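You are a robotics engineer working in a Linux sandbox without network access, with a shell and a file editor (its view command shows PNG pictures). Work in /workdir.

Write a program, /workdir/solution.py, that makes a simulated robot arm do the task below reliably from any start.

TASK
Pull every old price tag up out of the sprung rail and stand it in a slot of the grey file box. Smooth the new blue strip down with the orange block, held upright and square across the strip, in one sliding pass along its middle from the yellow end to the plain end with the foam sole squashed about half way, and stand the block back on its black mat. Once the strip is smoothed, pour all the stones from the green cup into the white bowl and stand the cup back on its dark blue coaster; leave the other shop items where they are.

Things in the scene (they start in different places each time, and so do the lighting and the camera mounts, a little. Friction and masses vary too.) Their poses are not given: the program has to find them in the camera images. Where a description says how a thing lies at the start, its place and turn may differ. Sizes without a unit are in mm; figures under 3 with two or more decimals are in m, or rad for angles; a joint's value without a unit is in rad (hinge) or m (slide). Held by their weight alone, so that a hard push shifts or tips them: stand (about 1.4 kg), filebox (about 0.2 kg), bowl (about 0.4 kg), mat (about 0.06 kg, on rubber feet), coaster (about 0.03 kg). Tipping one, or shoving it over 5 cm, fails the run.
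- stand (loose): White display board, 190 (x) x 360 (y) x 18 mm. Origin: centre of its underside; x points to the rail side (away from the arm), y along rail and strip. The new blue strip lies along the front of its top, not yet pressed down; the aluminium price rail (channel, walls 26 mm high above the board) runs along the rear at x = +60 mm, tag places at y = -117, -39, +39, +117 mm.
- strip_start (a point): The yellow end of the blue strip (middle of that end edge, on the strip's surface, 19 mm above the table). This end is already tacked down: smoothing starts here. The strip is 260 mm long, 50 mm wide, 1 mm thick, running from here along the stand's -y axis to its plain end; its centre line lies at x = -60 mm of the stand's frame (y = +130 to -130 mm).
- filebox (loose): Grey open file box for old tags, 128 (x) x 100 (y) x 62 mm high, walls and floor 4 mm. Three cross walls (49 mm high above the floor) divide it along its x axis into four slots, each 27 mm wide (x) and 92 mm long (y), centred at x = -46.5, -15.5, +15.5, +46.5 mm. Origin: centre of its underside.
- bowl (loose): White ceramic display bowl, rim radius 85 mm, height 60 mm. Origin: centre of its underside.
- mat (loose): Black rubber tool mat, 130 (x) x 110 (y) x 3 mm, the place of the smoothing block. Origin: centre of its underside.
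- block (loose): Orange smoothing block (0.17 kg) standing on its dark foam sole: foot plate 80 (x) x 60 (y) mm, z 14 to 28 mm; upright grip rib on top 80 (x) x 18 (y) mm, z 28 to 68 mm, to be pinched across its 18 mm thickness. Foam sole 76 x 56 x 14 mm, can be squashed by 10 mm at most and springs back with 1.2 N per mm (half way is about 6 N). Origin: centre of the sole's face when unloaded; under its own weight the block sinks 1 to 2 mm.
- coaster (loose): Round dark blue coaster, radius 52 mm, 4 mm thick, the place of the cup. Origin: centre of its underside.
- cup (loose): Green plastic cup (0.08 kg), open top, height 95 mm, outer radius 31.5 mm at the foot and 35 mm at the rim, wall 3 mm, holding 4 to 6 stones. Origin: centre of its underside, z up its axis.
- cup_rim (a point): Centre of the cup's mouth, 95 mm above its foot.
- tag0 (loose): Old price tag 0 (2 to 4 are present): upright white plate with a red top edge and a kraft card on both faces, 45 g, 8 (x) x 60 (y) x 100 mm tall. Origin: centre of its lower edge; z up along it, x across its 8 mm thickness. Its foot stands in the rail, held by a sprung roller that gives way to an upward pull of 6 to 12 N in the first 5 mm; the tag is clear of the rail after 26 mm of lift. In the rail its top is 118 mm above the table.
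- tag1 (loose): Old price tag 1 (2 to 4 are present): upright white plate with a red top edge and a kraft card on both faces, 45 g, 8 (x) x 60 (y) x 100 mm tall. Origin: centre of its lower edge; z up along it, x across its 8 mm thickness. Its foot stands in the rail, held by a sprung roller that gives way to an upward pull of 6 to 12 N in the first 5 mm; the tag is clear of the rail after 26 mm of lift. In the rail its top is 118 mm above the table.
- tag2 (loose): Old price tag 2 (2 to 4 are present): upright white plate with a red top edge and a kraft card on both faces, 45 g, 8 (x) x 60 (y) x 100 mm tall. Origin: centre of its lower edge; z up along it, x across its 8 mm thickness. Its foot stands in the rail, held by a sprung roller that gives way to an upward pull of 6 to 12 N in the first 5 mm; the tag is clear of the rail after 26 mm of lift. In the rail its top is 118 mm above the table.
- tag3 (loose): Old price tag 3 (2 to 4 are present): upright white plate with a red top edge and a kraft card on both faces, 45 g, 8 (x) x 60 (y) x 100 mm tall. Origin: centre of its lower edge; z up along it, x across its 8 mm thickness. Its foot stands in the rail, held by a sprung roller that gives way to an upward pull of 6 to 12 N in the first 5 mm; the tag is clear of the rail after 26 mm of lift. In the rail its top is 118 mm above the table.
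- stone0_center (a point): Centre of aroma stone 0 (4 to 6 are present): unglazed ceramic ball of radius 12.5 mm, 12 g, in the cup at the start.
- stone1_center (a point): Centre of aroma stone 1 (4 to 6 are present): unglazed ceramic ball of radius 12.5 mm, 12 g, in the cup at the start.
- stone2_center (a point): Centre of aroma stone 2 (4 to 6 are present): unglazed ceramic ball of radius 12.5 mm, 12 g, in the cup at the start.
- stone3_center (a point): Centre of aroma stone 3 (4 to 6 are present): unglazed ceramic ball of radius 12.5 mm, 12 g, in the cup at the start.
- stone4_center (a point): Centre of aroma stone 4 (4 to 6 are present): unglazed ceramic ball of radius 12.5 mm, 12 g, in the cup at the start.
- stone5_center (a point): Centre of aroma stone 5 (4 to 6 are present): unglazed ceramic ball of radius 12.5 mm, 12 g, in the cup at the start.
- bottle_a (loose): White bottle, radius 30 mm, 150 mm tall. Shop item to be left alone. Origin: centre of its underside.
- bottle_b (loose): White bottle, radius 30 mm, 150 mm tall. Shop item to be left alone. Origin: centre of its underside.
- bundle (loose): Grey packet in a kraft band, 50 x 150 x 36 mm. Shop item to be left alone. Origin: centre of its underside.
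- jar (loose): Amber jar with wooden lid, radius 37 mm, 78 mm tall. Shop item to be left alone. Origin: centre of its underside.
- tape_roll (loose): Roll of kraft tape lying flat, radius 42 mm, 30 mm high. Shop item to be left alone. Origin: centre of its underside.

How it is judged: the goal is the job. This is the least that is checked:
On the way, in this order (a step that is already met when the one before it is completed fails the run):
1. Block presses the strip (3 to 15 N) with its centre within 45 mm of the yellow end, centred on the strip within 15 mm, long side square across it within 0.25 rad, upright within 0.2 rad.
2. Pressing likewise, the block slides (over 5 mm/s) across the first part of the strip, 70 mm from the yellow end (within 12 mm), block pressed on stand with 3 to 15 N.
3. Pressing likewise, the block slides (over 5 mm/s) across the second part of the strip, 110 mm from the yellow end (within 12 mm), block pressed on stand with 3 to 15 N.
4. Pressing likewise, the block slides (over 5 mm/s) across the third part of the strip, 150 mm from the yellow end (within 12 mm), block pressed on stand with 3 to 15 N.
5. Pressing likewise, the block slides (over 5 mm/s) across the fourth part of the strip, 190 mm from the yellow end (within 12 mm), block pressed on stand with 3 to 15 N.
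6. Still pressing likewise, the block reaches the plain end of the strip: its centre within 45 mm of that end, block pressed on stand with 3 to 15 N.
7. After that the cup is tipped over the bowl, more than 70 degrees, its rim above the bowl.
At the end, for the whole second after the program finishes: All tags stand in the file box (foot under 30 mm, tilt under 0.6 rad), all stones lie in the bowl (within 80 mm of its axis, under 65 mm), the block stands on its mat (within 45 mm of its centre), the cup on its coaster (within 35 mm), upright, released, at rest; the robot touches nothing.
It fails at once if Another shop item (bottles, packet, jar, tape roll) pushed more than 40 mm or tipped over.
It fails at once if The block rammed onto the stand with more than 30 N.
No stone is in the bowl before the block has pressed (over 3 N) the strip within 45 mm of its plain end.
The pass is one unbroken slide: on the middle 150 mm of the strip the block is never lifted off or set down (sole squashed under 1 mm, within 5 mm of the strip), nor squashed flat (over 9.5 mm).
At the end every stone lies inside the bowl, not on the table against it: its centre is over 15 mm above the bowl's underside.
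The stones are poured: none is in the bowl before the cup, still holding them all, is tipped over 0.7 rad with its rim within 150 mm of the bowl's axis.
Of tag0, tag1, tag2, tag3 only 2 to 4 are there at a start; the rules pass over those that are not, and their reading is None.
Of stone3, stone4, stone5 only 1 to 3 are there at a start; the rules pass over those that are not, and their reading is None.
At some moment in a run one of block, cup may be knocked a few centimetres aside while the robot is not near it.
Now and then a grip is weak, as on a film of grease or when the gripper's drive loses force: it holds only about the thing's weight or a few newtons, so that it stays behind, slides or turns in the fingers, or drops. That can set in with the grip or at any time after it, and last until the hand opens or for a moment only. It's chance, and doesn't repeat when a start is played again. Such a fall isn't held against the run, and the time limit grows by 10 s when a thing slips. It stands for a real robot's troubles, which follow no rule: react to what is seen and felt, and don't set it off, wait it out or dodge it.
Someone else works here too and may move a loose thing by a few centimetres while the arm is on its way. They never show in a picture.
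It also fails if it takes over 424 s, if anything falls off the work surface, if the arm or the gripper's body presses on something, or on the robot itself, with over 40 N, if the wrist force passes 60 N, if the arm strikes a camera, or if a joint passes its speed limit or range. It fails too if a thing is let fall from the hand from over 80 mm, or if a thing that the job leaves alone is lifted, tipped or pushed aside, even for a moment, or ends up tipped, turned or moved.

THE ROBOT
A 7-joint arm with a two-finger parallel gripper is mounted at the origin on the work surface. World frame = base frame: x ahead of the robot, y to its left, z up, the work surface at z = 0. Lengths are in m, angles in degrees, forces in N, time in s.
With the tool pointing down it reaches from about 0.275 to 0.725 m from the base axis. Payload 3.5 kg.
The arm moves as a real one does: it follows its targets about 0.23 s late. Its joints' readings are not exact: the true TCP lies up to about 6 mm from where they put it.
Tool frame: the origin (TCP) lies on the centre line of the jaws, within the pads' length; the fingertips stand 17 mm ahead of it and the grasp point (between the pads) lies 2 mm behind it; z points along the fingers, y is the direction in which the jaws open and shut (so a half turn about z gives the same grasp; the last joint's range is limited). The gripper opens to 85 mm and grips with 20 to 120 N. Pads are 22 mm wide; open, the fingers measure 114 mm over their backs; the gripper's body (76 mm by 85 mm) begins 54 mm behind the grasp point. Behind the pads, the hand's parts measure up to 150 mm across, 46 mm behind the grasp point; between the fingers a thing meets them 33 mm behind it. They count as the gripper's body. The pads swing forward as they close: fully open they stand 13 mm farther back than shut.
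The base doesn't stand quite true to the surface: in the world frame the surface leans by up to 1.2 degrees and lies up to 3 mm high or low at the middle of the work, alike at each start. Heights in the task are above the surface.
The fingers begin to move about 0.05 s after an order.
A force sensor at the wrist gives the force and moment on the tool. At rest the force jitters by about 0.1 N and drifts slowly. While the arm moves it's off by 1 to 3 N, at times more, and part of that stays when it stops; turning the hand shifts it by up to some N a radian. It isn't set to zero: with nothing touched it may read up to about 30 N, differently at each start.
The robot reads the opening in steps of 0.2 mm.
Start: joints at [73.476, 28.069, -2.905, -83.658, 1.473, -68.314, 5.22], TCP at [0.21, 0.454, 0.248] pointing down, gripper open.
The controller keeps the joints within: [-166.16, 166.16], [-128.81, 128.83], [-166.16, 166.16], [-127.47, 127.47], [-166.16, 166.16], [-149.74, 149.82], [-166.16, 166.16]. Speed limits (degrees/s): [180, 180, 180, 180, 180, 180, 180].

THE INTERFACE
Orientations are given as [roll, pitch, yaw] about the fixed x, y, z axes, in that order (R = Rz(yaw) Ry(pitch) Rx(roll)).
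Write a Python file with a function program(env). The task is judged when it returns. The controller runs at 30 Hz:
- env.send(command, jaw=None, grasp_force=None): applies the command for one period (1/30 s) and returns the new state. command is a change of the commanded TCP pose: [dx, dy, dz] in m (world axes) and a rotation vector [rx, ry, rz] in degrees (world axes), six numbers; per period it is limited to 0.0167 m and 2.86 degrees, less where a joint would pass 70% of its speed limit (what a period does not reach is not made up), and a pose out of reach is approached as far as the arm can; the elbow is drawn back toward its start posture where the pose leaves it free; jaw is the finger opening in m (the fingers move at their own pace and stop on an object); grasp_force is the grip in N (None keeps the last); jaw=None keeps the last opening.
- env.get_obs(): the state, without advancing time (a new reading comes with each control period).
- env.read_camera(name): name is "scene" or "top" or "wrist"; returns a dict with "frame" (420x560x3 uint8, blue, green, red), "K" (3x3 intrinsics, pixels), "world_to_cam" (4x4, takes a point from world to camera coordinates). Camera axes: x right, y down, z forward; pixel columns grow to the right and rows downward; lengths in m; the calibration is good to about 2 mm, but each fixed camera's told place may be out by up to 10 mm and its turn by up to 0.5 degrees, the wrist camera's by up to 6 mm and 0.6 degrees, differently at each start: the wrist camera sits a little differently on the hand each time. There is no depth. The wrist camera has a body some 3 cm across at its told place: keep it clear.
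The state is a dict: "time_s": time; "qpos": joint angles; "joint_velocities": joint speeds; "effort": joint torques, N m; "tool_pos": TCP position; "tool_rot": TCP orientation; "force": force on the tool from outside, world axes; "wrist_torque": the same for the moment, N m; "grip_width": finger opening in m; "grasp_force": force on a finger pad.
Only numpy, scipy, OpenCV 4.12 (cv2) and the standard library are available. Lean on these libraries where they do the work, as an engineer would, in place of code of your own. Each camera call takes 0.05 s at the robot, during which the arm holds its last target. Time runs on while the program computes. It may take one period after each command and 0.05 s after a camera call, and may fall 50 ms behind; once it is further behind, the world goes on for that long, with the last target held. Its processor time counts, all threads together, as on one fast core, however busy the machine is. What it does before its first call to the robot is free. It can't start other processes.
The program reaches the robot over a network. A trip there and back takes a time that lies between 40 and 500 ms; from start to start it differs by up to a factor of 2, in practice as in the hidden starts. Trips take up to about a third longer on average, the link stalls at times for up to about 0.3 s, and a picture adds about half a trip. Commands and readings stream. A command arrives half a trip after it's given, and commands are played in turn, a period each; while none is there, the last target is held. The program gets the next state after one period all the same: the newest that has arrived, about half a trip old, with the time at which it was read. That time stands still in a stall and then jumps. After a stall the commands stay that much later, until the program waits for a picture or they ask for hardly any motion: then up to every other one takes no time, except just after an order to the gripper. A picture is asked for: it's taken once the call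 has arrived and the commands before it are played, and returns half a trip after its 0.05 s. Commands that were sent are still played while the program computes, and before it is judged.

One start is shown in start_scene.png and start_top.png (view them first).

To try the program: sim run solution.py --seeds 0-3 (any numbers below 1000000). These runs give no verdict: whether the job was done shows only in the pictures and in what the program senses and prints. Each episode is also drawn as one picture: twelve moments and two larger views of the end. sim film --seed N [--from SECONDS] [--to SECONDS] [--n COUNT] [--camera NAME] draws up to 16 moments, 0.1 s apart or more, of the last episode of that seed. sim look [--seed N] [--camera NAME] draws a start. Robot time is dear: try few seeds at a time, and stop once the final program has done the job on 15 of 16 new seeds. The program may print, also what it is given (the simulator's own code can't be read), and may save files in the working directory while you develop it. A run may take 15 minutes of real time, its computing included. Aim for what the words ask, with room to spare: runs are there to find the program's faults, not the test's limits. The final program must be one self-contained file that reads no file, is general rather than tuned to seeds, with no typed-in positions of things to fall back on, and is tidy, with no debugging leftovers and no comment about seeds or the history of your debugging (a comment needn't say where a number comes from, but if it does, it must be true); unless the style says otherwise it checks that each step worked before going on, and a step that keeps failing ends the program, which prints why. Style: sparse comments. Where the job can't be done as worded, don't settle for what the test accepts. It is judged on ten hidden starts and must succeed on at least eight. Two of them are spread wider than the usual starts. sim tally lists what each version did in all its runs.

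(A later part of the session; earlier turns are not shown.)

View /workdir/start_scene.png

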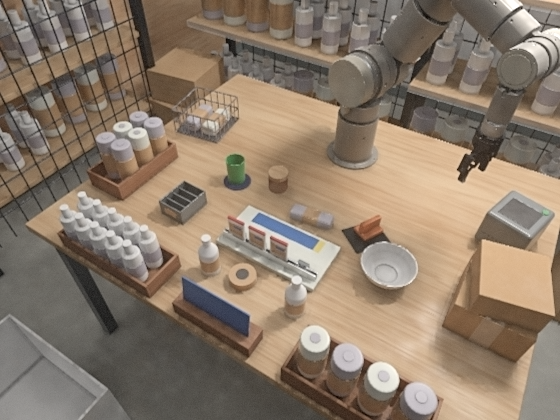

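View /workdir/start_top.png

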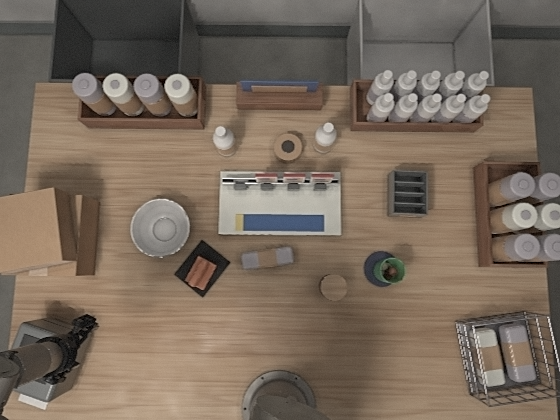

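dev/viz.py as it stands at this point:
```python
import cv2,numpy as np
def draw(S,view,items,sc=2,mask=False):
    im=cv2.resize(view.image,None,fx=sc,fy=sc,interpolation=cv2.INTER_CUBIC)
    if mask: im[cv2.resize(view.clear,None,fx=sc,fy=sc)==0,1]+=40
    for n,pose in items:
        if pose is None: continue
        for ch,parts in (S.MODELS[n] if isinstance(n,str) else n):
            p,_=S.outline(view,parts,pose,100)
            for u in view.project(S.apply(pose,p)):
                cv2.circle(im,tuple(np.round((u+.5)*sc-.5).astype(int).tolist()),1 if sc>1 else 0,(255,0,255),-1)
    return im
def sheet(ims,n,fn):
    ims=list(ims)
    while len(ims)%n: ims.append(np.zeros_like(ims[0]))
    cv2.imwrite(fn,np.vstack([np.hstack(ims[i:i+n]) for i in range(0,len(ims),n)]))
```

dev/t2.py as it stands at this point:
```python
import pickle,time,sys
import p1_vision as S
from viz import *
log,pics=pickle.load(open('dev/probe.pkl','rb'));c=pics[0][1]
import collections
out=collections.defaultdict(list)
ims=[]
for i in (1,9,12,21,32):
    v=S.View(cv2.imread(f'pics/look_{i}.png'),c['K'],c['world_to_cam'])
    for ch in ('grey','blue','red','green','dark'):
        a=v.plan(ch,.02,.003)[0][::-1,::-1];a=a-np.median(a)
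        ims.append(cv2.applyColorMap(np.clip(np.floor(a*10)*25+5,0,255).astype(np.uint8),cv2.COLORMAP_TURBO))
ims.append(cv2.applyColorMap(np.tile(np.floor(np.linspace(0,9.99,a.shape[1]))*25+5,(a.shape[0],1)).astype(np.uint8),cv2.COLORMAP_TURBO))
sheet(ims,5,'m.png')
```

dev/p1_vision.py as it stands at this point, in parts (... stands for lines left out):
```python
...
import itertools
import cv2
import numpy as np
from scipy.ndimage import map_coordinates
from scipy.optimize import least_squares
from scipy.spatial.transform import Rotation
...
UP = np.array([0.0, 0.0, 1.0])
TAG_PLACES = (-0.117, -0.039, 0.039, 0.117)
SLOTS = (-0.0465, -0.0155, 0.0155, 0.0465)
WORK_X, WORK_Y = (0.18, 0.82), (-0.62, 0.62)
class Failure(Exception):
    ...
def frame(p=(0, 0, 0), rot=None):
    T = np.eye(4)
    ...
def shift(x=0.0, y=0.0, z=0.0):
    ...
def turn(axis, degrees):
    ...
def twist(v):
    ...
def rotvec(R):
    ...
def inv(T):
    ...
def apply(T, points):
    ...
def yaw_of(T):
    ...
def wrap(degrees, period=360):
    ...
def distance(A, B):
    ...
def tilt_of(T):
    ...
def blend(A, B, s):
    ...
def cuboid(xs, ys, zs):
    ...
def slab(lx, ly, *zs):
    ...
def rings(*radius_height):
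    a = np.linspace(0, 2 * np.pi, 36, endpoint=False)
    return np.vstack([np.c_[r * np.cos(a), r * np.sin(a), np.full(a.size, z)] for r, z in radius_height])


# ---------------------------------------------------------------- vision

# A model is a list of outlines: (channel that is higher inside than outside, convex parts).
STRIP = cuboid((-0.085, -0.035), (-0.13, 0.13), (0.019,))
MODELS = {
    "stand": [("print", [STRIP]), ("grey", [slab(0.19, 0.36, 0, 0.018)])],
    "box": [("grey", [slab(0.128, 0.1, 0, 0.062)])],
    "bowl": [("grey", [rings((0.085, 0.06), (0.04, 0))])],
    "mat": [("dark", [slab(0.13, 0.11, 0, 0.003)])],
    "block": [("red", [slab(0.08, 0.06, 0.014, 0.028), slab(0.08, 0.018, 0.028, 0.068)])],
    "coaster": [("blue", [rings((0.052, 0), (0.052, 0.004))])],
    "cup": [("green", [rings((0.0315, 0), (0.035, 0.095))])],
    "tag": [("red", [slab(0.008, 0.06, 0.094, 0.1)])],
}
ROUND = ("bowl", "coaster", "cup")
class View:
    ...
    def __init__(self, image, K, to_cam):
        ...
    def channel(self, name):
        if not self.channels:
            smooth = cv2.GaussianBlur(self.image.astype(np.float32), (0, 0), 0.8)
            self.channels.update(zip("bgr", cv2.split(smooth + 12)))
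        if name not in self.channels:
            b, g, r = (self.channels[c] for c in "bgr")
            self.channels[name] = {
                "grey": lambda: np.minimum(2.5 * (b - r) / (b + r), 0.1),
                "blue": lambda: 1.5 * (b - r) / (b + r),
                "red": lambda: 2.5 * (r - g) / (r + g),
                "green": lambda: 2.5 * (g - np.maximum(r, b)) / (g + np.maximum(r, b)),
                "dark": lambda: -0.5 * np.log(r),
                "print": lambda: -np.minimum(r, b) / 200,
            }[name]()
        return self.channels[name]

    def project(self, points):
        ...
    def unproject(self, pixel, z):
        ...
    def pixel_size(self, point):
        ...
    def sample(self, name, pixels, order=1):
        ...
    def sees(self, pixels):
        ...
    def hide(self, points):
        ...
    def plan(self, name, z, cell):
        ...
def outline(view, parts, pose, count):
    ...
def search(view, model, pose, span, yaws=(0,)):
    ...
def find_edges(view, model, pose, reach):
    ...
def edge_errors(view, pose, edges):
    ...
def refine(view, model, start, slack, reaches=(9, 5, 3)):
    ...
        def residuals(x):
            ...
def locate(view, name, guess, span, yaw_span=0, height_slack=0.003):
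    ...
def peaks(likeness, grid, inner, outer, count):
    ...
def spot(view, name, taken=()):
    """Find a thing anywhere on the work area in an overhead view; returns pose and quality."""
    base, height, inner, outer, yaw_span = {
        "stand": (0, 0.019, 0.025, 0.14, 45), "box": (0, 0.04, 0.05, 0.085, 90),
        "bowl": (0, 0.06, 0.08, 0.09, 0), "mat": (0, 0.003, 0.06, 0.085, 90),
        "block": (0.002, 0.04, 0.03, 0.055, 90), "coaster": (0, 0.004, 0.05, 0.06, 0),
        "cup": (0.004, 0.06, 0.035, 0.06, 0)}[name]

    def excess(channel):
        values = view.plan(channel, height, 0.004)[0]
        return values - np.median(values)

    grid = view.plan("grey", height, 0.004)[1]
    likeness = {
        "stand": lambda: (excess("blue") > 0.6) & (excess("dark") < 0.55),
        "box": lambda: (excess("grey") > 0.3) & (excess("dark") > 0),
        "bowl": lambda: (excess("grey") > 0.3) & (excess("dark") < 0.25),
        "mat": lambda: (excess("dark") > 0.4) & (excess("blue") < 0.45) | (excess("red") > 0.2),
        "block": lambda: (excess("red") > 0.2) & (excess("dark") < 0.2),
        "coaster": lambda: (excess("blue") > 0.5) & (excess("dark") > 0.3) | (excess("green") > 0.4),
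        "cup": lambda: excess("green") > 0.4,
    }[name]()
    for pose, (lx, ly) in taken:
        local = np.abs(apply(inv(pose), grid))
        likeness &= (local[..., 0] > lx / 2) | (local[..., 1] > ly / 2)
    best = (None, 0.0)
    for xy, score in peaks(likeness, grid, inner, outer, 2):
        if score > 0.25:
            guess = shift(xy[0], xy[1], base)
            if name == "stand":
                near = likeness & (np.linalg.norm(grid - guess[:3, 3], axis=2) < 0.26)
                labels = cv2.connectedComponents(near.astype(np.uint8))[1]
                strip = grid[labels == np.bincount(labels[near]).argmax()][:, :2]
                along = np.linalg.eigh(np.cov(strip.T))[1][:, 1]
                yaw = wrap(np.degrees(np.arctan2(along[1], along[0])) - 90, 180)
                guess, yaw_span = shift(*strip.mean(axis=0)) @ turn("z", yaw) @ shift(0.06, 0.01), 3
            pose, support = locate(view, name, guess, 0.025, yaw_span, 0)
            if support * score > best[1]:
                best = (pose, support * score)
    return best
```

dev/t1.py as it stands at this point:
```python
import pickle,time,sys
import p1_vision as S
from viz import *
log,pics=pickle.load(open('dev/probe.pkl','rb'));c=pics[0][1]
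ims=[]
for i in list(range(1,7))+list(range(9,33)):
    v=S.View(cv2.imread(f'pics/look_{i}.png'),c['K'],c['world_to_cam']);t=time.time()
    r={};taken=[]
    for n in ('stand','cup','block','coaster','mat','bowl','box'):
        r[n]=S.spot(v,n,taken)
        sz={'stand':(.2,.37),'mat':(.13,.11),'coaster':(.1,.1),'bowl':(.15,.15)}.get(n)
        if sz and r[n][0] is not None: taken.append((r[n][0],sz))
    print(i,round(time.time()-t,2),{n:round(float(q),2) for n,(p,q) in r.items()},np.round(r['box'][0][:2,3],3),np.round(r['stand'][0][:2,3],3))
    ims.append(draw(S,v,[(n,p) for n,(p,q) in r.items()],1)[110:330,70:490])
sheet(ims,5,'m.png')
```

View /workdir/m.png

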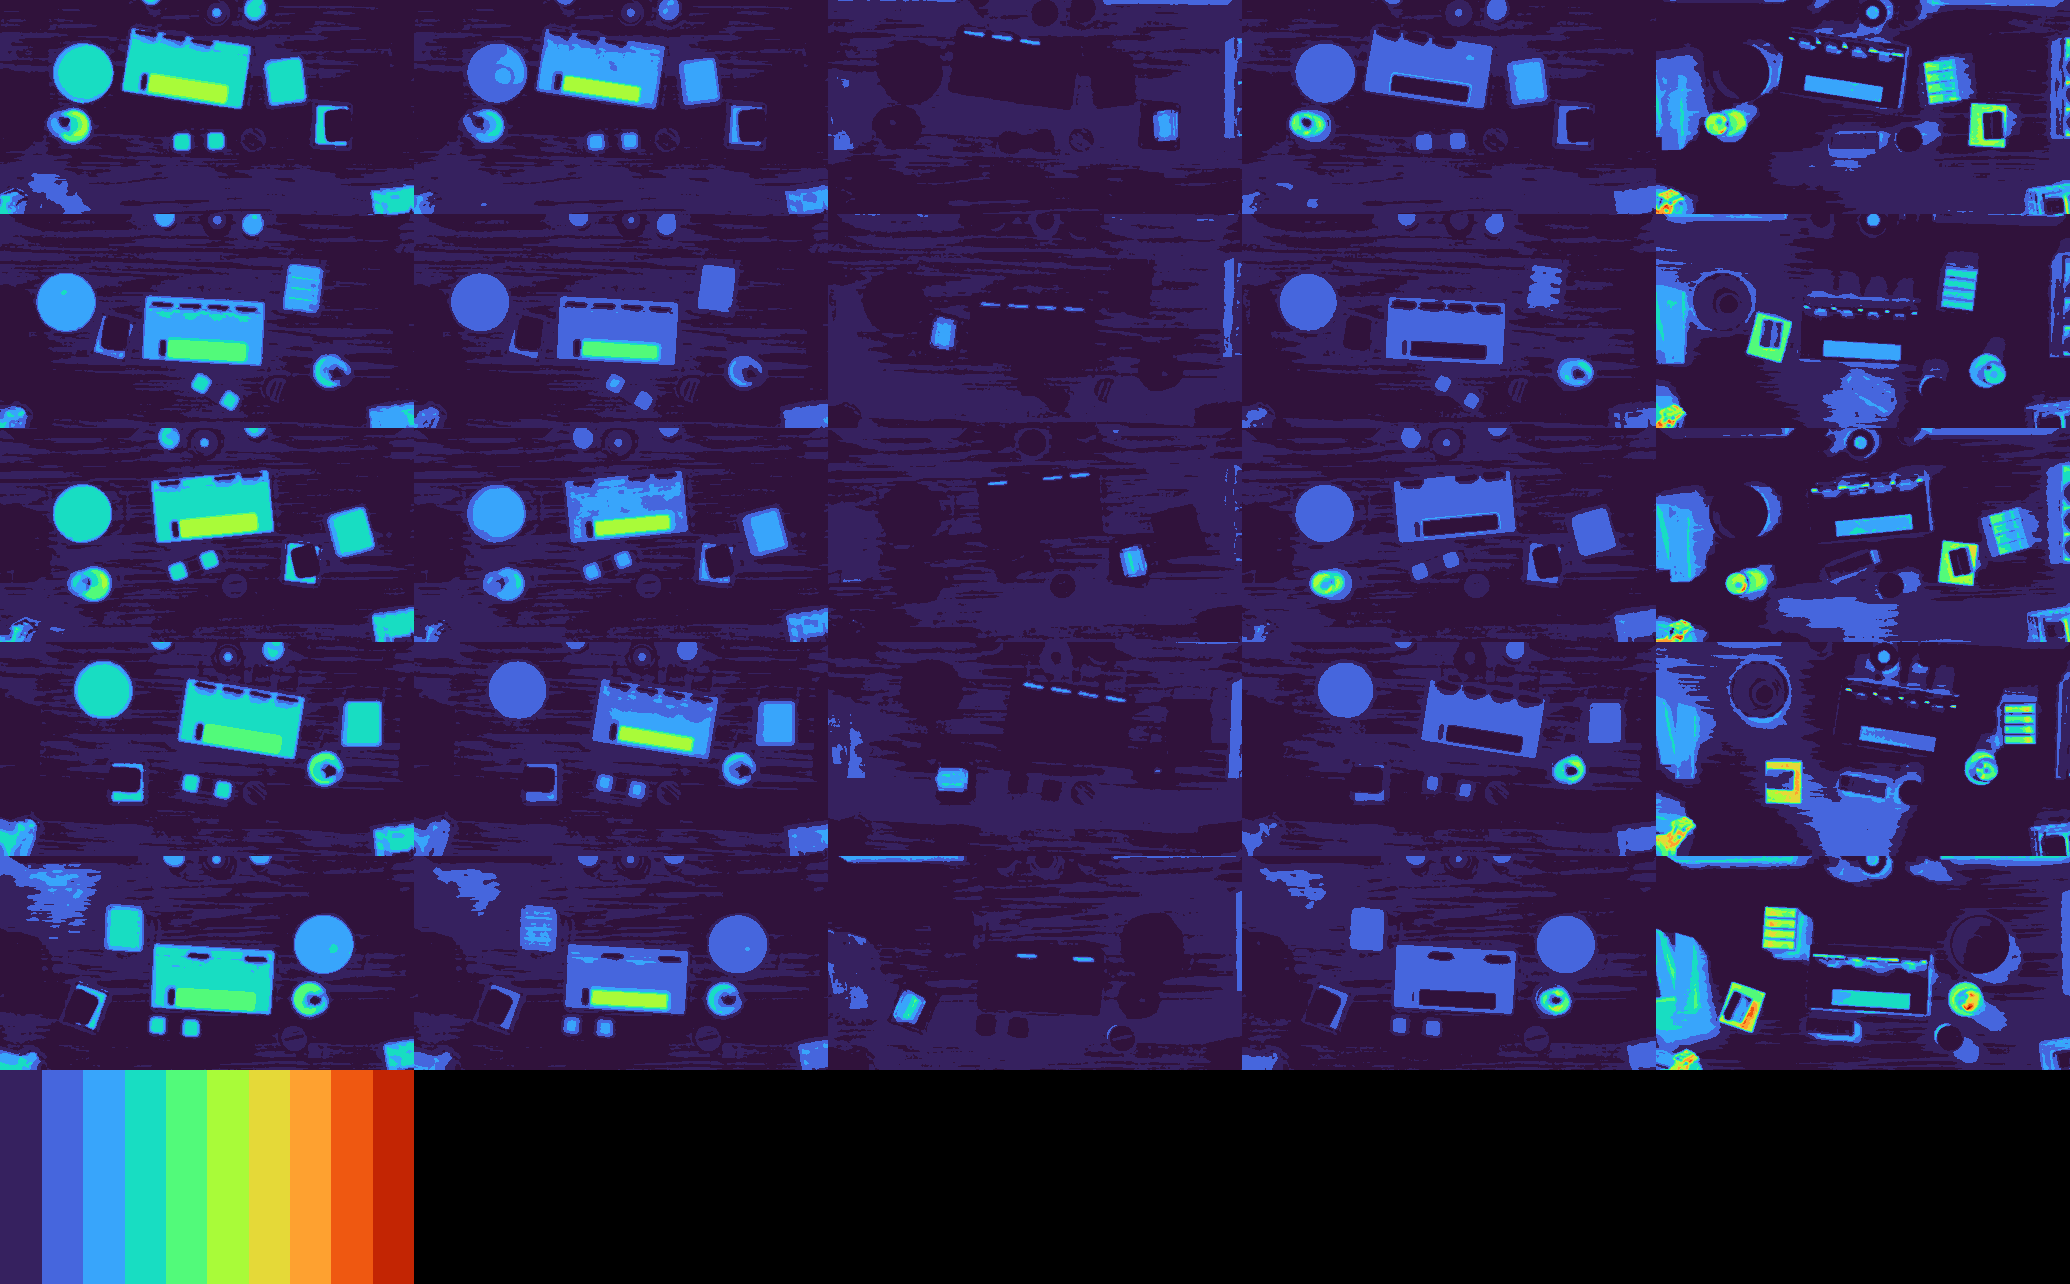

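```bash
cd /workdir; python3 - <<'E'
s=open('dev/p1_vision.py').read()
a=s.index('        "stand": lambda: (excess');b=s.index('    }[name]()\n    for pose')
s=s[:a]+'''        "stand": lambda: excess("blue") > 0.36,
        "box": lambda: (excess("grey") > 0.15) & (excess("dark") > 0.03),
        "bowl": lambda: (excess("grey") > 0.15) & (excess("dark") < 0.2),
        "mat": lambda: (excess("dark") > 0.28) & (excess("blue") < 0.25) | (excess("red") > 0.12),
        "block": lambda: excess("red") > 0.14,
        "coaster": lambda: (excess("dark") > 0.15) & (excess("blue") > 0.2) | (excess("green") > 0.25),
        "cup": lambda: view.plan("green", height, 0.004)[0] > 0.07,
'''+s[b:]
s=s.replace('''                "dark": lambda''','''                "navy": lambda: (b - r) / (b + r) - 0.4 * np.log(r),
                "dark": lambda''').replace('"coaster": [("blue"','"coaster": [("navy"')
s=s.replace("if score > 0.25:","if score > 0.15:")
open('dev/p1_vision.py','w').write(s)
E
python3 dev/t1.py
```

View /workdir/m.png

```text
1 0.43 {'stand': 0.93, 'cup': 0.56, 'block': 0.48, 'coaster': 0.66, 'mat': 0.94, 'bowl': 1.0, 'box': 1.0} [ 0.573 -0.233] [0.616 0.06 ]
2 0.37 {'stand': 0.77, 'cup': 0.43, 'block': 0.71, 'coaster': 0.59, 'mat': 0.6, 'bowl': 1.0, 'box': 0.64} [ 0.529 -0.428] [0.593 0.105]
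3 0.4 {'stand': 0.88, 'cup': 0.64, 'block': 0.93, 'coaster': 0.47, 'mat': 0.94, 'bowl': 1.0, 'box': 0.61} [ 0.567 -0.31 ] [0.611 0.039]
4 0.43 {'stand': 0.95, 'cup': 0.63, 'block': 0.81, 'coaster': 0.57, 'mat': 0.52, 'bowl': 1.0, 'box': 0.88} [0.649 0.282] [ 0.547 -0.002]
5 0.42 {'stand': 0.79, 'cup': 0.64, 'block': 0.78, 'coaster': 0.59, 'mat': 0.48, 'bowl': 1.0, 'box': 0.66} [0.597 0.355] [ 0.495 -0.071]
6 0.39 {'stand': 0.97, 'cup': 0.4, 'block': 0.94, 'coaster': 0.65, 'mat': 0.72, 'bowl': 1.0, 'box': 0.87} [0.593 0.35 ] [0.571 0.062]
9 0.41 {'stand': 0.94, 'cup': 0.3, 'block': 0.59, 'coaster': 0.36, 'mat': 0.92, 'bowl': 1.0, 'box': 0.83} [ 0.593 -0.285] [0.472 0.01 ]
10 0.41 {'stand': 0.98, 'cup': 0.77, 'block': 0.91, 'coaster': 0.75, 'mat': 0.94, 'bowl': 1.0, 'box': 0.69} [0.583 0.423] [0.603 0.073]
11 0.41 {'stand': 0.93, 'cup': 0.71, 'block': 0.87, 'coaster': 0.85, 'mat': 0.45, 'bowl': 1.0, 'box': 0.96} [0.59 0.44] [0.62  0.159]
12 0.45 {'stand': 0.75, 'cup': 0.55, 'block': 0.85, 'coaster': 0.66, 'mat': 0.75, 'bowl': 1.0, 'box': 0.67} [ 0.506 -0.425] [ 0.587 -0.015]
13 0.38 {'stand': 0.82, 'cup': 0.0, 'block': 0.82, 'coaster': 0.35, 'mat': 0.52, 'bowl': 1.0, 'box': 0.23} [0.467 0.378] [ 0.506 -0.022]
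14 0.42 {'stand': 0.79, 'cup': 0.47, 'block': 0.81, 'coaster': 0.5, 'mat': 0.47, 'bowl': 1.0, 'box': 0.68} [0.601 0.229] [ 0.518 -0.104]
15 0.43 {'stand': 0.93, 'cup': 0.73, 'block': 0.57, 'coaster': 0.82, 'mat': 0.54, 'bowl': 1.0, 'box': 0.67} [ 0.57  -0.402] [0.638 0.031]
16 0.37 {'stand': 0.96, 'cup': 0.63, 'block': 0.71, 'coaster': 0.66, 'mat': 0.85, 'bowl': 1.0, 'box': 0.66} [0.62  0.365] [0.527 0.049]
17 0.4 {'stand': 0.98, 'cup': 0.68, 'block': 0.94, 'coaster': 0.78, 'mat': 0.96, 'bowl': 1.0, 'box': 0.9} [0.639 0.266] [ 0.591 -0.112]
18 0.36 {'stand': 0.83, 'cup': 0.13, 'block': 0.6, 'coaster': 0.0, 'mat': 0.95, 'bowl': 1.0, 'box': 0.66} [0.643 0.334] [ 0.587 -0.039]
19 0.41 {'stand': 0.91, 'cup': 0.72, 'block': 0.38, 'coaster': 0.74, 'mat': 0.72, 'bowl': 1.0, 'box': 0.48} [0.612 0.309] [0.601 0.001]
20 0.41 {'stand': 0.9, 'cup': 0.59, 'block': 0.58, 'coaster': 0.65, 'mat': 0.92, 'bowl': 1.0, 'box': 0.61} [0.607 0.329] [ 0.631 -0.05 ]
21 0.46 {'stand': 0.92, 'cup': 0.58, 'block': 0.79, 'coaster': 0.7, 'mat': 0.55, 'bowl': 1.0, 'box': 0.75} [ 0.571 -0.458] [ 0.591 -0.104]
22 0.47 {'stand': 0.95, 'cup': 0.42, 'block': 0.51, 'coaster': 0.62, 'mat': 0.72, 'bowl': 1.0, 'box': 0.69} [0.498 0.443] [0.602 0.135]
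23 0.44 {'stand': 0.98, 'cup': 0.72, 'block': 0.77, 'coaster': 0.76, 'mat': 0.59, 'bowl': 1.0, 'box': 0.72} [ 0.674 -0.266] [0.602 0.094]
24 0.46 {'stand': 0.95, 'cup': 0.77, 'block': 0.71, 'coaster': 0.58, 'mat': 0.93, 'bowl': 1.0, 'box': 0.66} [0.628 0.355] [0.528 0.043]
25 0.44 {'stand': 0.98, 'cup': 0.8, 'block': 0.52, 'coaster': 0.73, 'mat': 0.97, 'bowl': 1.0, 'box': 0.81} [0.582 0.286] [ 0.563 -0.071]
26 0.41 {'stand': 0.85, 'cup': 0.51, 'block': 0.64, 'coaster': 0.63, 'mat': 0.52, 'bowl': 1.0, 'box': 0.69} [0.563 0.386] [0.525 0.046]
27 0.35 {'stand': 0.85, 'cup': 0.0, 'block': 0.64, 'coaster': 0.23, 'mat': 0.71, 'bowl': 1.0, 'box': 0.29} [ 0.189 -0.583] [ 0.633 -0.029]
28 0.36 {'stand': 0.72, 'cup': 0.28, 'block': 0.61, 'coaster': 0.37, 'mat': 0.47, 'bowl': 0.99, 'box': 0.5} [0.62  0.294] [ 0.63  -0.035]
29 0.37 {'stand': 0.82, 'cup': 0.49, 'block': 0.61, 'coaster': 0.51, 'mat': 0.47, 'bowl': 0.87, 'box': 0.64} [0.585 0.408] [ 0.589 -0.051]
30 0.4 {'stand': 0.84, 'cup': 0.54, 'block': 0.65, 'coaster': 0.61, 'mat': 0.47, 'bowl': 1.0, 'box': 0.68} [0.643 0.294] [ 0.615 -0.019]
31 0.42 {'stand': 0.85, 'cup': 0.46, 'block': 0.55, 'coaster': 0.51, 'mat': 0.64, 'bowl': 1.0, 'box': 0.74} [0.633 0.28 ] [ 0.515 -0.032]
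32 0.43 {'stand': 0.98, 'cup': 0.63, 'block': 0.66, 'coaster': 0.81, 'mat': 0.92, 'bowl': 1.0, 'box': 0.91} [0.6   0.243] [ 0.451 -0.017]
```

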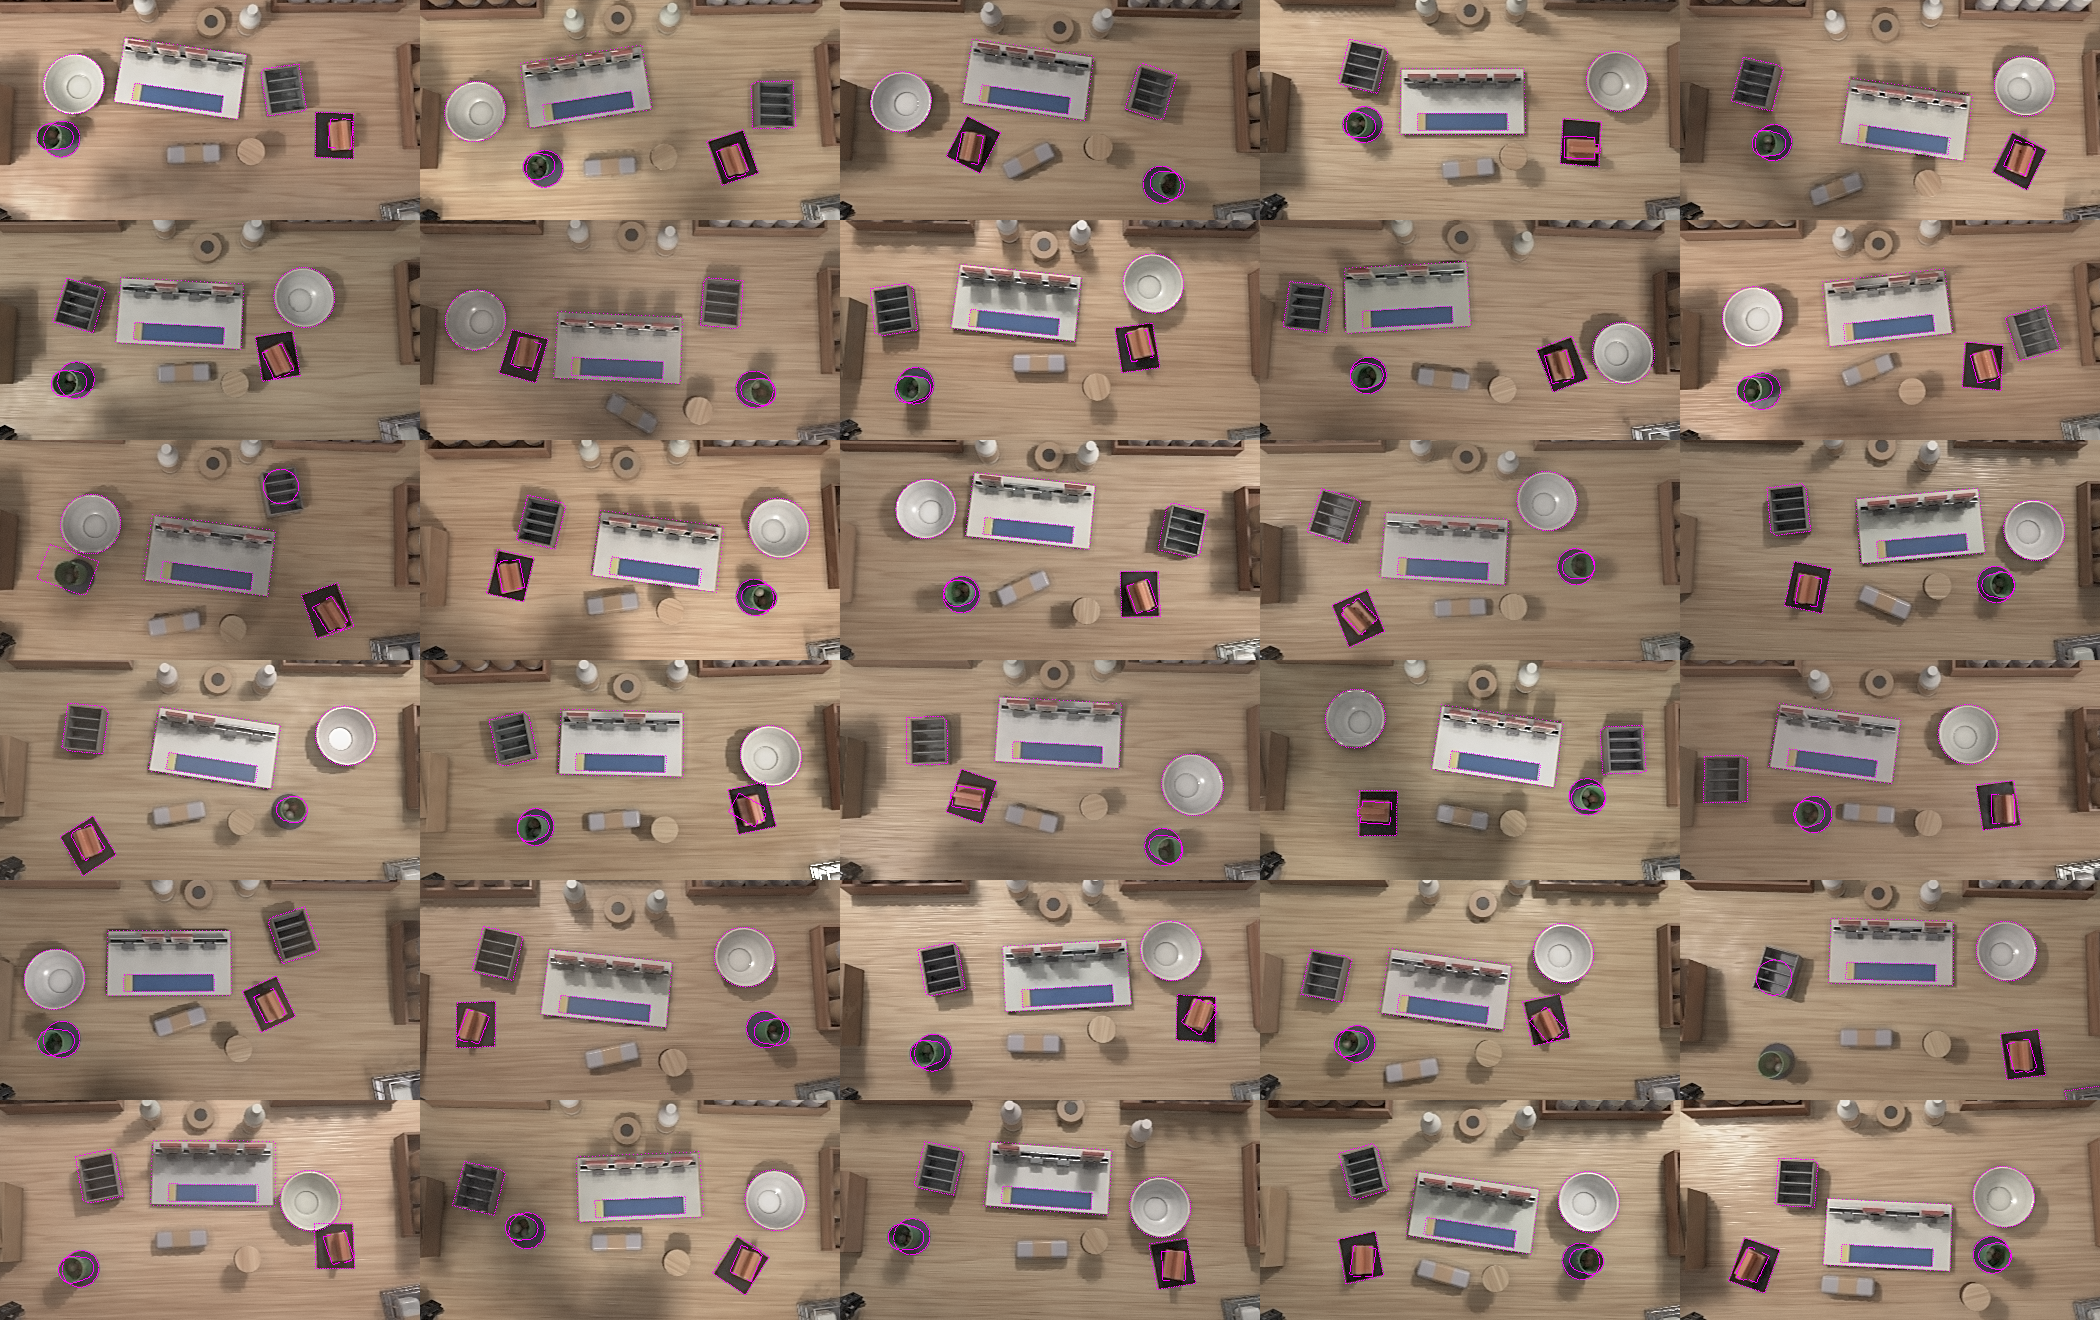

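```bash
cd /workdir; cat > dev/t2.py <<'E'
import pickle,time,sys
import p1_vision as S
from viz import *
log,pics=pickle.load(open('dev/probe.pkl','rb'));c=pics[0][1]
ims=[]
for i in (13,27,18,21,12):
    v=S.View(cv2.imread(f'pics/look_{i}.png'),c['K'],c['world_to_cam']);v.channel('red');b,g,r=[v.channels[k] for k in 'bgr']
    v.channels['a']=4*(2*g-r-b)/(2*g+r+b);v.channels['bb']=4*(g-.6*r-.4*b)/(g+.6*r+.4*b)
    for ch in ('a','bb','green','grey','navy'):
        a=v.plan(ch,.02,.003)[0][::-1,::-1];print(i,ch,np.median(a));a=a-np.median(a)
        ims.append(cv2.applyColorMap(np.clip(np.floor(a*20)*25+5,0,255).astype(np.uint8),cv2.COLORMAP_TURBO))
sheet(ims,5,'m.png')
E
python3 dev/t2.py
```

View /workdir/m.png

```text
13 a -0.011053609
13 bb -0.07476208
13 green -0.1976052
13 grey -0.41419032
13 navy -2.1523533
27 a 0.0075182132
27 bb -0.049269218
27 green -0.17347574
27 grey -0.39098838
27 navy -2.1867874
18 a 0.0077567557
18 bb -0.046944186
18 green -0.16523957
18 grey -0.37030244
18 navy -2.2054977
21 a 0.03724705
21 bb -0.019104935
21 green -0.14917374
21 grey -0.37453997
21 navy -2.1533737
12 a -0.03448334
12 bb -0.102063484
12 green -0.2208267
12 grey -0.43310624
12 navy -2.2161715
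```

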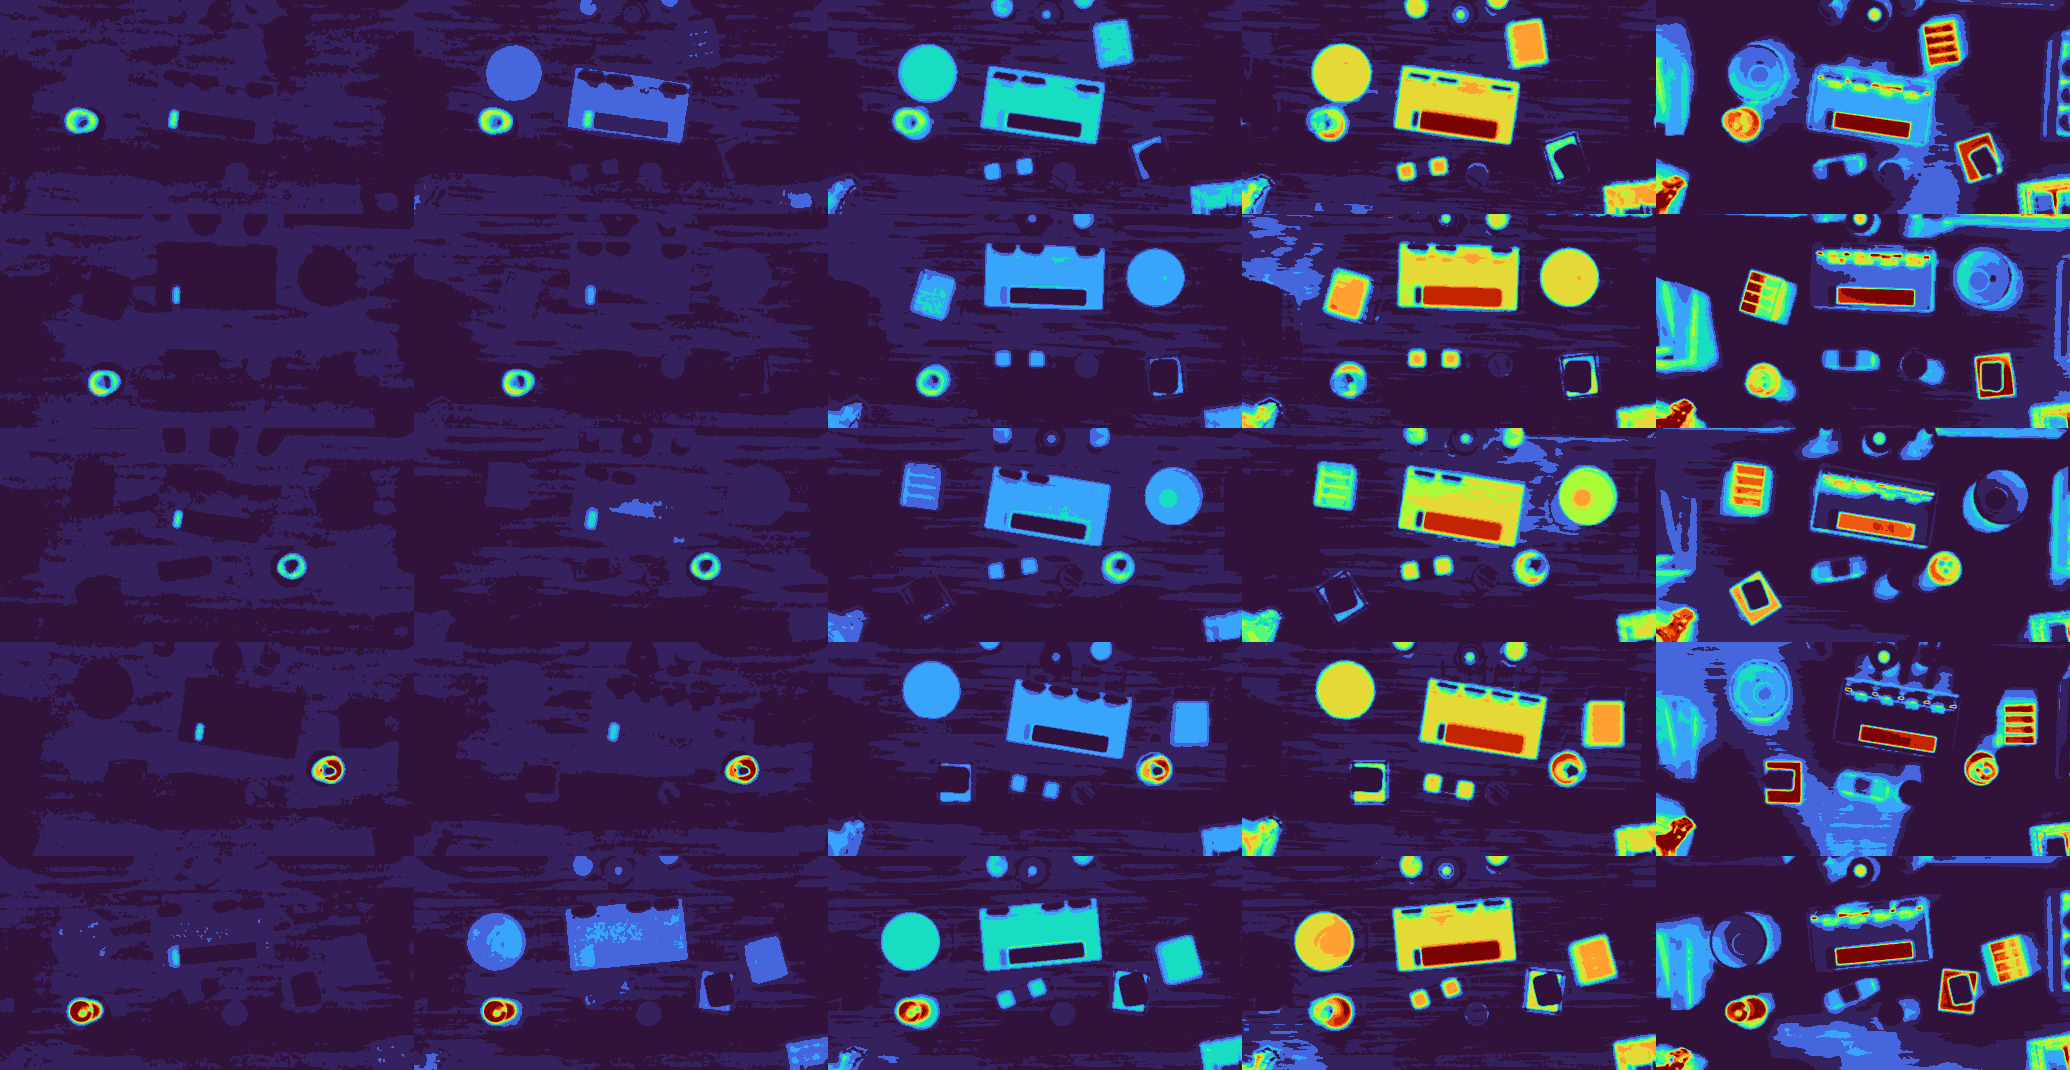

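```bash
cd /workdir; python3 - <<'E'
s=open('dev/p1_vision.py').read()
s=s.replace('2.5 * (g - np.maximum(r, b)) / (g + np.maximum(r, b))','6 * (2 * g - r - b) / (2 * g + r + b)')
s=s.replace('view.plan("green", height, 0.004)[0] > 0.07','excess("green") > 0.1')
s=s.replace('(excess("dark") > 0.15) & (excess("blue") > 0.2) | (excess("green") > 0.25)','(excess("navy") > 0.2) & (excess("grey") > 0.15) | (excess("green") > 0.1)')
s=s.replace('(excess("grey") > 0.15) & (excess("dark") > 0.03)','(excess("grey") > 0.15) & (excess("dark") > 0.03) & (excess("green") < 0.1)')
open('dev/p1_vision.py','w').write(s)
s=open('dev/t1.py').read()
s=s.replace("('stand','cup','block','coaster','mat','bowl','box')","('stand','cup','block','bowl','mat','box','coaster')").replace("'coaster':(.1,.1)","'box':(.13,.1)")
open('dev/t1.py','w').write(s)
E
python3 dev/t1.py | cut -c1-130
cat > dev/probe2_body.py <<'E'
import pickle
def program(env):
    np.set_printoptions(precision=4,suppress=True,linewidth=150)
    log=[];pics=[]
    pose=lambda o:frame(o['tool_pos'],Rotation.from_euler('xyz',o['tool_rot'],degrees=True).as_matrix())
    st={'T':pose(env.get_obs())}
    def send(T,**k):
        o=env.send(np.r_[T[:3,3]-st['T'][:3,3],np.degrees(rotvec(T@inv(st['T'])))],**k);st['T']=T;o=dict(o);o['cmd']=T;log.append(o);return o
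    def go(T,wait=20,v=.15):
        A=st['T'];n=int(30*max(.5,1.5*distance(A,T)/v,1.5*np.degrees(np.linalg.norm(rotvec(T@inv(A))))/70))
        for s in (1-np.cos(np.linspace(0,np.pi,n+1)[1:]))/2: send(blend(A,T,s))
        for k in range(wait): send(T)
    def shot(n,lab):
        t=env.get_obs()['time_s'];c=env.read_camera(n);o=env.get_obs();pics.append((lab,c,o));print(lab,round(t,2),round(o['time_s']-t,2),(pose(o)[:3,3]-st['T'][:3,3])*1000);return c
    c=shot('top','top');v=View(c['frame'],c['K'],c['world_to_cam'])
    r={};taken=[]
    for n in ('stand','cup','block','bowl','mat','box','coaster'):
        r[n]=spot(v,n,taken)[0]
        sz={'stand':(.2,.37),'mat':(.13,.11),'box':(.13,.1),'bowl':(.15,.15)}.get(n)
        if sz: taken.append((r[n],sz))
    D=turn('x',180);S=r['stand']
    for x,y,z,yaw,tx,ty in [(-.05,0,.24,90,0,0),(-.05,0,.24,0,0,0),(-.05,0,.24,-90,0,0),(-.05,.0,.2,-90,20,0),(-.05,.0,.2,0,-20,0),(-.05,0,.2,0,0,-20),(-.06,.1,.13,0,0,0),(-.06,-.1,.13,0,0,0)]:
        go(S@shift(x,y,z)@turn('x',tx)@turn('y',ty)@turn('z',yaw)@D);shot('wrist','stand')
    send(st['T'],jaw=0.0,grasp_force=30);go(S@shift(-.06,-.155,.05)@D);shot('wrist','closed')
    f0=np.mean([o['force'][2] for o in log[-8:]])
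    for k in range(450):
        o=send(shift(z=-.0001)@st['T'])
        if o['force'][2]-f0>6:break
    for k in range(30):send(st['T'])
    print('touch',log[-1]['tool_pos'],st['T'][:3,3],log[-1]['force'][2]-f0)
    go(shift(z=.2)@st['T'],0);send(st['T'],jaw=.04)
    go(S@shift(.06,-.039,.19)@turn('z',90)@D);shot('wrist','tags')
    go(S@shift(.06,.039,.16)@turn('z',90)@D);shot('wrist','tags')
    go(shift(z=.06)@st['T'],0);send(st['T'],jaw=.085)
    for n in sorted(('box','block','cup','bowl'),key=lambda n:r[n][1,3]):
        yaw=wrap(yaw_of(r[n]),180)+(90 if n=='box' else 0)
        go(shift(*r[n][:2,3],.2)@turn('z',yaw)@D,v=.25);shot('wrist',n)
        if n in('block','cup'):
            go(shift(*r[n][:2,3],.12 if n=='block' else .15)@turn('z',yaw)@D);shot('wrist',n);go(shift(z=.07)@st['T'],0)
    pickle.dump((log,pics,r),open('dev/probe2_%d.pkl'%int(abs(S[0,3])*1000),'wb'))
E
cat dev/p1_vision.py dev/probe2_body.py > dev/probe2.py; sim run dev/probe2.py --seeds 7-8
```

```text
1 0.4 {'stand': 0.93, 'cup': 0.82, 'block': 0.48, 'bowl': 1.0, 'mat': 0.94, 'box': 1.0, 'coaster': 0.73} [ 0.573 -0.233] [0.616 0.
2 0.37 {'stand': 0.77, 'cup': 0.68, 'block': 0.71, 'bowl': 1.0, 'mat': 0.6, 'box': 0.64, 'coaster': 0.74} [ 0.529 -0.428] [0.593 0
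3 0.41 {'stand': 0.88, 'cup': 0.79, 'block': 0.93, 'bowl': 1.0, 'mat': 0.94, 'box': 0.61, 'coaster': 0.56} [ 0.567 -0.31 ] [0.611 
4 0.41 {'stand': 0.95, 'cup': 0.8, 'block': 0.81, 'bowl': 1.0, 'mat': 0.52, 'box': 0.88, 'coaster': 0.68} [0.649 0.282] [ 0.547 -0
5 0.41 {'stand': 0.79, 'cup': 0.7, 'block': 0.78, 'bowl': 1.0, 'mat': 0.48, 'box': 0.66, 'coaster': 0.7} [0.597 0.355] [ 0.495 -0.
6 0.41 {'stand': 0.97, 'cup': 0.56, 'block': 0.94, 'bowl': 1.0, 'mat': 0.72, 'box': 0.87, 'coaster': 0.78} [0.593 0.35 ] [0.571 0.
9 0.39 {'stand': 0.94, 'cup': 0.85, 'block': 0.59, 'bowl': 1.0, 'mat': 0.92, 'box': 0.83, 'coaster': 0.78} [ 0.593 -0.285] [0.472 
10 0.43 {'stand': 0.98, 'cup': 0.9, 'block': 0.91, 'bowl': 1.0, 'mat': 0.94, 'box': 0.69, 'coaster': 0.84} [0.583 0.423] [0.603 0.
11 0.4 {'stand': 0.93, 'cup': 0.68, 'block': 0.87, 'bowl': 1.0, 'mat': 0.45, 'box': 0.96, 'coaster': 1.0} [0.59 0.44] [0.62  0.159
12 0.41 {'stand': 0.75, 'cup': 0.63, 'block': 0.85, 'bowl': 1.0, 'mat': 0.75, 'box': 0.67, 'coaster': 0.73} [ 0.506 -0.425] [ 0.58
13 0.4 {'stand': 0.82, 'cup': 0.72, 'block': 0.82, 'bowl': 1.0, 'mat': 0.52, 'box': 0.64, 'coaster': 0.73} [ 0.683 -0.232] [ 0.506
14 0.4 {'stand': 0.79, 'cup': 0.66, 'block': 0.81, 'bowl': 1.0, 'mat': 0.47, 'box': 0.68, 'coaster': 0.6} [0.601 0.229] [ 0.518 -0
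15 0.42 {'stand': 0.93, 'cup': 0.83, 'block': 0.57, 'bowl': 1.0, 'mat': 0.54, 'box': 0.67, 'coaster': 0.97} [ 0.57  -0.402] [0.638
16 0.38 {'stand': 0.96, 'cup': 0.9, 'block': 0.71, 'bowl': 1.0, 'mat': 0.85, 'box': 0.66, 'coaster': 0.93} [0.62  0.365] [0.527 0.
17 0.41 {'stand': 0.98, 'cup': 0.83, 'block': 0.94, 'bowl': 1.0, 'mat': 0.96, 'box': 0.9, 'coaster': 0.9} [0.639 0.266] [ 0.591 -0
18 0.4 {'stand': 0.83, 'cup': 0.71, 'block': 0.6, 'bowl': 1.0, 'mat': 0.95, 'box': 0.66, 'coaster': 0.69} [0.643 0.334] [ 0.587 -0
19 0.42 {'stand': 0.91, 'cup': 0.83, 'block': 0.38, 'bowl': 1.0, 'mat': 0.72, 'box': 0.48, 'coaster': 0.88} [0.612 0.309] [0.601 0
20 0.36 {'stand': 0.9, 'cup': 0.94, 'block': 0.58, 'bowl': 1.0, 'mat': 0.92, 'box': 0.61, 'coaster': 0.89} [0.607 0.329] [ 0.631 -
21 0.39 {'stand': 0.92, 'cup': 0.74, 'block': 0.79, 'bowl': 1.0, 'mat': 0.55, 'box': 0.75, 'coaster': 0.86} [ 0.571 -0.458] [ 0.59
22 0.38 {'stand': 0.95, 'cup': 0.87, 'block': 0.51, 'bowl': 1.0, 'mat': 0.72, 'box': 0.69, 'coaster': 0.9} [0.498 0.443] [0.602 0.
23 0.41 {'stand': 0.98, 'cup': 0.85, 'block': 0.77, 'bowl': 1.0, 'mat': 0.59, 'box': 0.72, 'coaster': 0.81} [ 0.674 -0.266] [0.602
24 0.41 {'stand': 0.95, 'cup': 0.83, 'block': 0.71, 'bowl': 1.0, 'mat': 0.93, 'box': 0.66, 'coaster': 0.66} [0.628 0.355] [0.528 0
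25 0.42 {'stand': 0.98, 'cup': 0.93, 'block': 0.52, 'bowl': 1.0, 'mat': 0.97, 'box': 0.81, 'coaster': 0.78} [0.582 0.286] [ 0.563 
26 0.41 {'stand': 0.85, 'cup': 0.69, 'block': 0.64, 'bowl': 1.0, 'mat': 0.52, 'box': 0.69, 'coaster': 0.75} [0.563 0.386] [0.525 0
27 0.4 {'stand': 0.85, 'cup': 0.74, 'block': 0.64, 'bowl': 1.0, 'mat': 0.71, 'box': 0.85, 'coaster': 0.86} [0.576 0.299] [ 0.633 -
28 0.4 {'stand': 0.72, 'cup': 0.77, 'block': 0.61, 'bowl': 1.0, 'mat': 0.47, 'box': 0.5, 'coaster': 0.72} [0.62  0.294] [ 0.63  -0
29 0.42 {'stand': 0.82, 'cup': 0.72, 'block': 0.61, 'bowl': 0.87, 'mat': 0.47, 'box': 0.64, 'coaster': 0.68} [0.585 0.408] [ 0.589
30 0.4 {'stand': 0.84, 'cup': 0.66, 'block': 0.65, 'bowl': 1.0, 'mat': 0.47, 'box': 0.68, 'coaster': 0.77} [0.643 0.294] [ 0.615 -
31 0.42 {'stand': 0.85, 'cup': 0.66, 'block': 0.55, 'bowl': 1.0, 'mat': 0.64, 'box': 0.74, 'coaster': 0.64} [0.633 0.28 ] [ 0.515 
32 0.43 {'stand': 0.98, 'cup': 0.71, 'block': 0.66, 'bowl': 1.0, 'mat': 0.92, 'box': 0.91, 'coaster': 0.95} [0.6   0.243] [ 0.451 
seed 7: ran (62.92 s, 0.47 s of it while the program computed)
  peaks (forces smoothed over 0.04 s; joint_speed as a share of its limit): {'wrist_N': 28.22, 'joint_speed': 0.53}; upsets: ['block knocked at 31.2 s']
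  printed:
    top 0.0 0.35 [0.0064 0.0453 0.046 ]
    stand 6.26 0.5 [ 1.5607 -0.475  -0.0059]
    stand 9.33 0.49 [ 1.0908 -0.6154  0.339 ]
    stand 12.4 0.74 [ 1.1033 -0.6178  0.3586]
    stand 14.32 0.51 [ 1.1252 -0.2567  0.4151]
    stand 17.56 0.56 [ 1.1272 -0.7304  0.3146]
    stand 19.38 0.51 [ 0.7781 -0.7568  0.0796]
    stand 21.76 0.51 [ 1.1698 -0.6207  0.2874]
    stand 24.89 0.5 [ 1.0663 -1.2667  0.5651]
    closed 27.07 0.49 [ 0.3045 -1.2562  0.0216]
    touch [ 0.5229 -0.05    0.0351] [ 0.5217 -0.0493  0.033 ] 26.9092437595231
    tags 38.83 0.5 [ 1.1706 -0.6382  0.2954]
    tags 40.83 0.5 [ 1.4813 -0.6502  0.3358]
    bowl 45.13 0.72 [ 1.0058 -0.5341  0.3265]
    block 47.58 0.51 [ 1.2262 -0.6218  0.1754]
    block 49.55 0.5 [ 1.024  -0.5751  0.2856]
    cup 55.24 0.51 [ 1.2033 -0.6385  0.3007]
    cup 56.91 0.5 [ 1.0193 -0.7999  0.251 ]
    box 60.92 0.49 [ 1.222  -0.6381  0.3326]
seed 8: ran (62.52 s, 0.44 s of it while the program computed)
  peaks (forces smoothed over 0.04 s; joint_speed as a share of its limit): {'wrist_N': 25.99, 'joint_speed': 0.52}; upsets: ['cup knocked at 16.1 s']
  printed:
    top 0.0 0.34 [0.0073 0.041  0.0429]
    stand 6.08 0.48 [ 1.2578 -0.559   0.2466]
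    stand 9.13 0.48 [ 1.0988 -0.6255  0.3281]
    stand 12.18 0.48 [ 1.1017 -0.6278  0.3519]
    stand 13.83 0.47 [ 1.0832 -0.2243  0.4205]
    stand 17.04 0.48 [ 1.1213 -0.7338  0.3126]
    stand 18.79 0.48 [ 0.7339 -0.8155  0.0903]
    stand 21.14 0.48 [ 1.2047 -0.6787  0.2925]
    stand 24.29 0.48 [ 1.2266 -1.1874  0.3774]
    closed 26.44 0.48 [ 0.5612 -1.0872  0.0885]
    touch [ 0.5627 -0.0079  0.0355] [ 0.5614 -0.0073  0.0333] 25.026057825997817
    tags 38.09 0.49 [ 1.1726 -0.6501  0.2997]
    tags 40.08 0.48 [ 1.4401 -0.6428  0.3305]
    bowl 46.0 0.49 [ 1.0591 -0.5092  0.3189]
    block 48.19 0.48 [ 0.9814 -0.6624  0.7589]
    block 50.14 0.48 [ 0.6212 -0.3396  0.0565]
    cup 55.26 0.48 [ 1.0512 -0.2039  0.2101]
    cup 56.91 0.48 [ 1.2032 -0.6832  0.3364]
    box 60.59 0.48 [ 1.2352 -0.658   0.3309]
seed 7 drawn, picture: /workdir/pics/film_3_7.png
seed 8 drawn, picture: /workdir/pics/film_3_8.png
2 run
```

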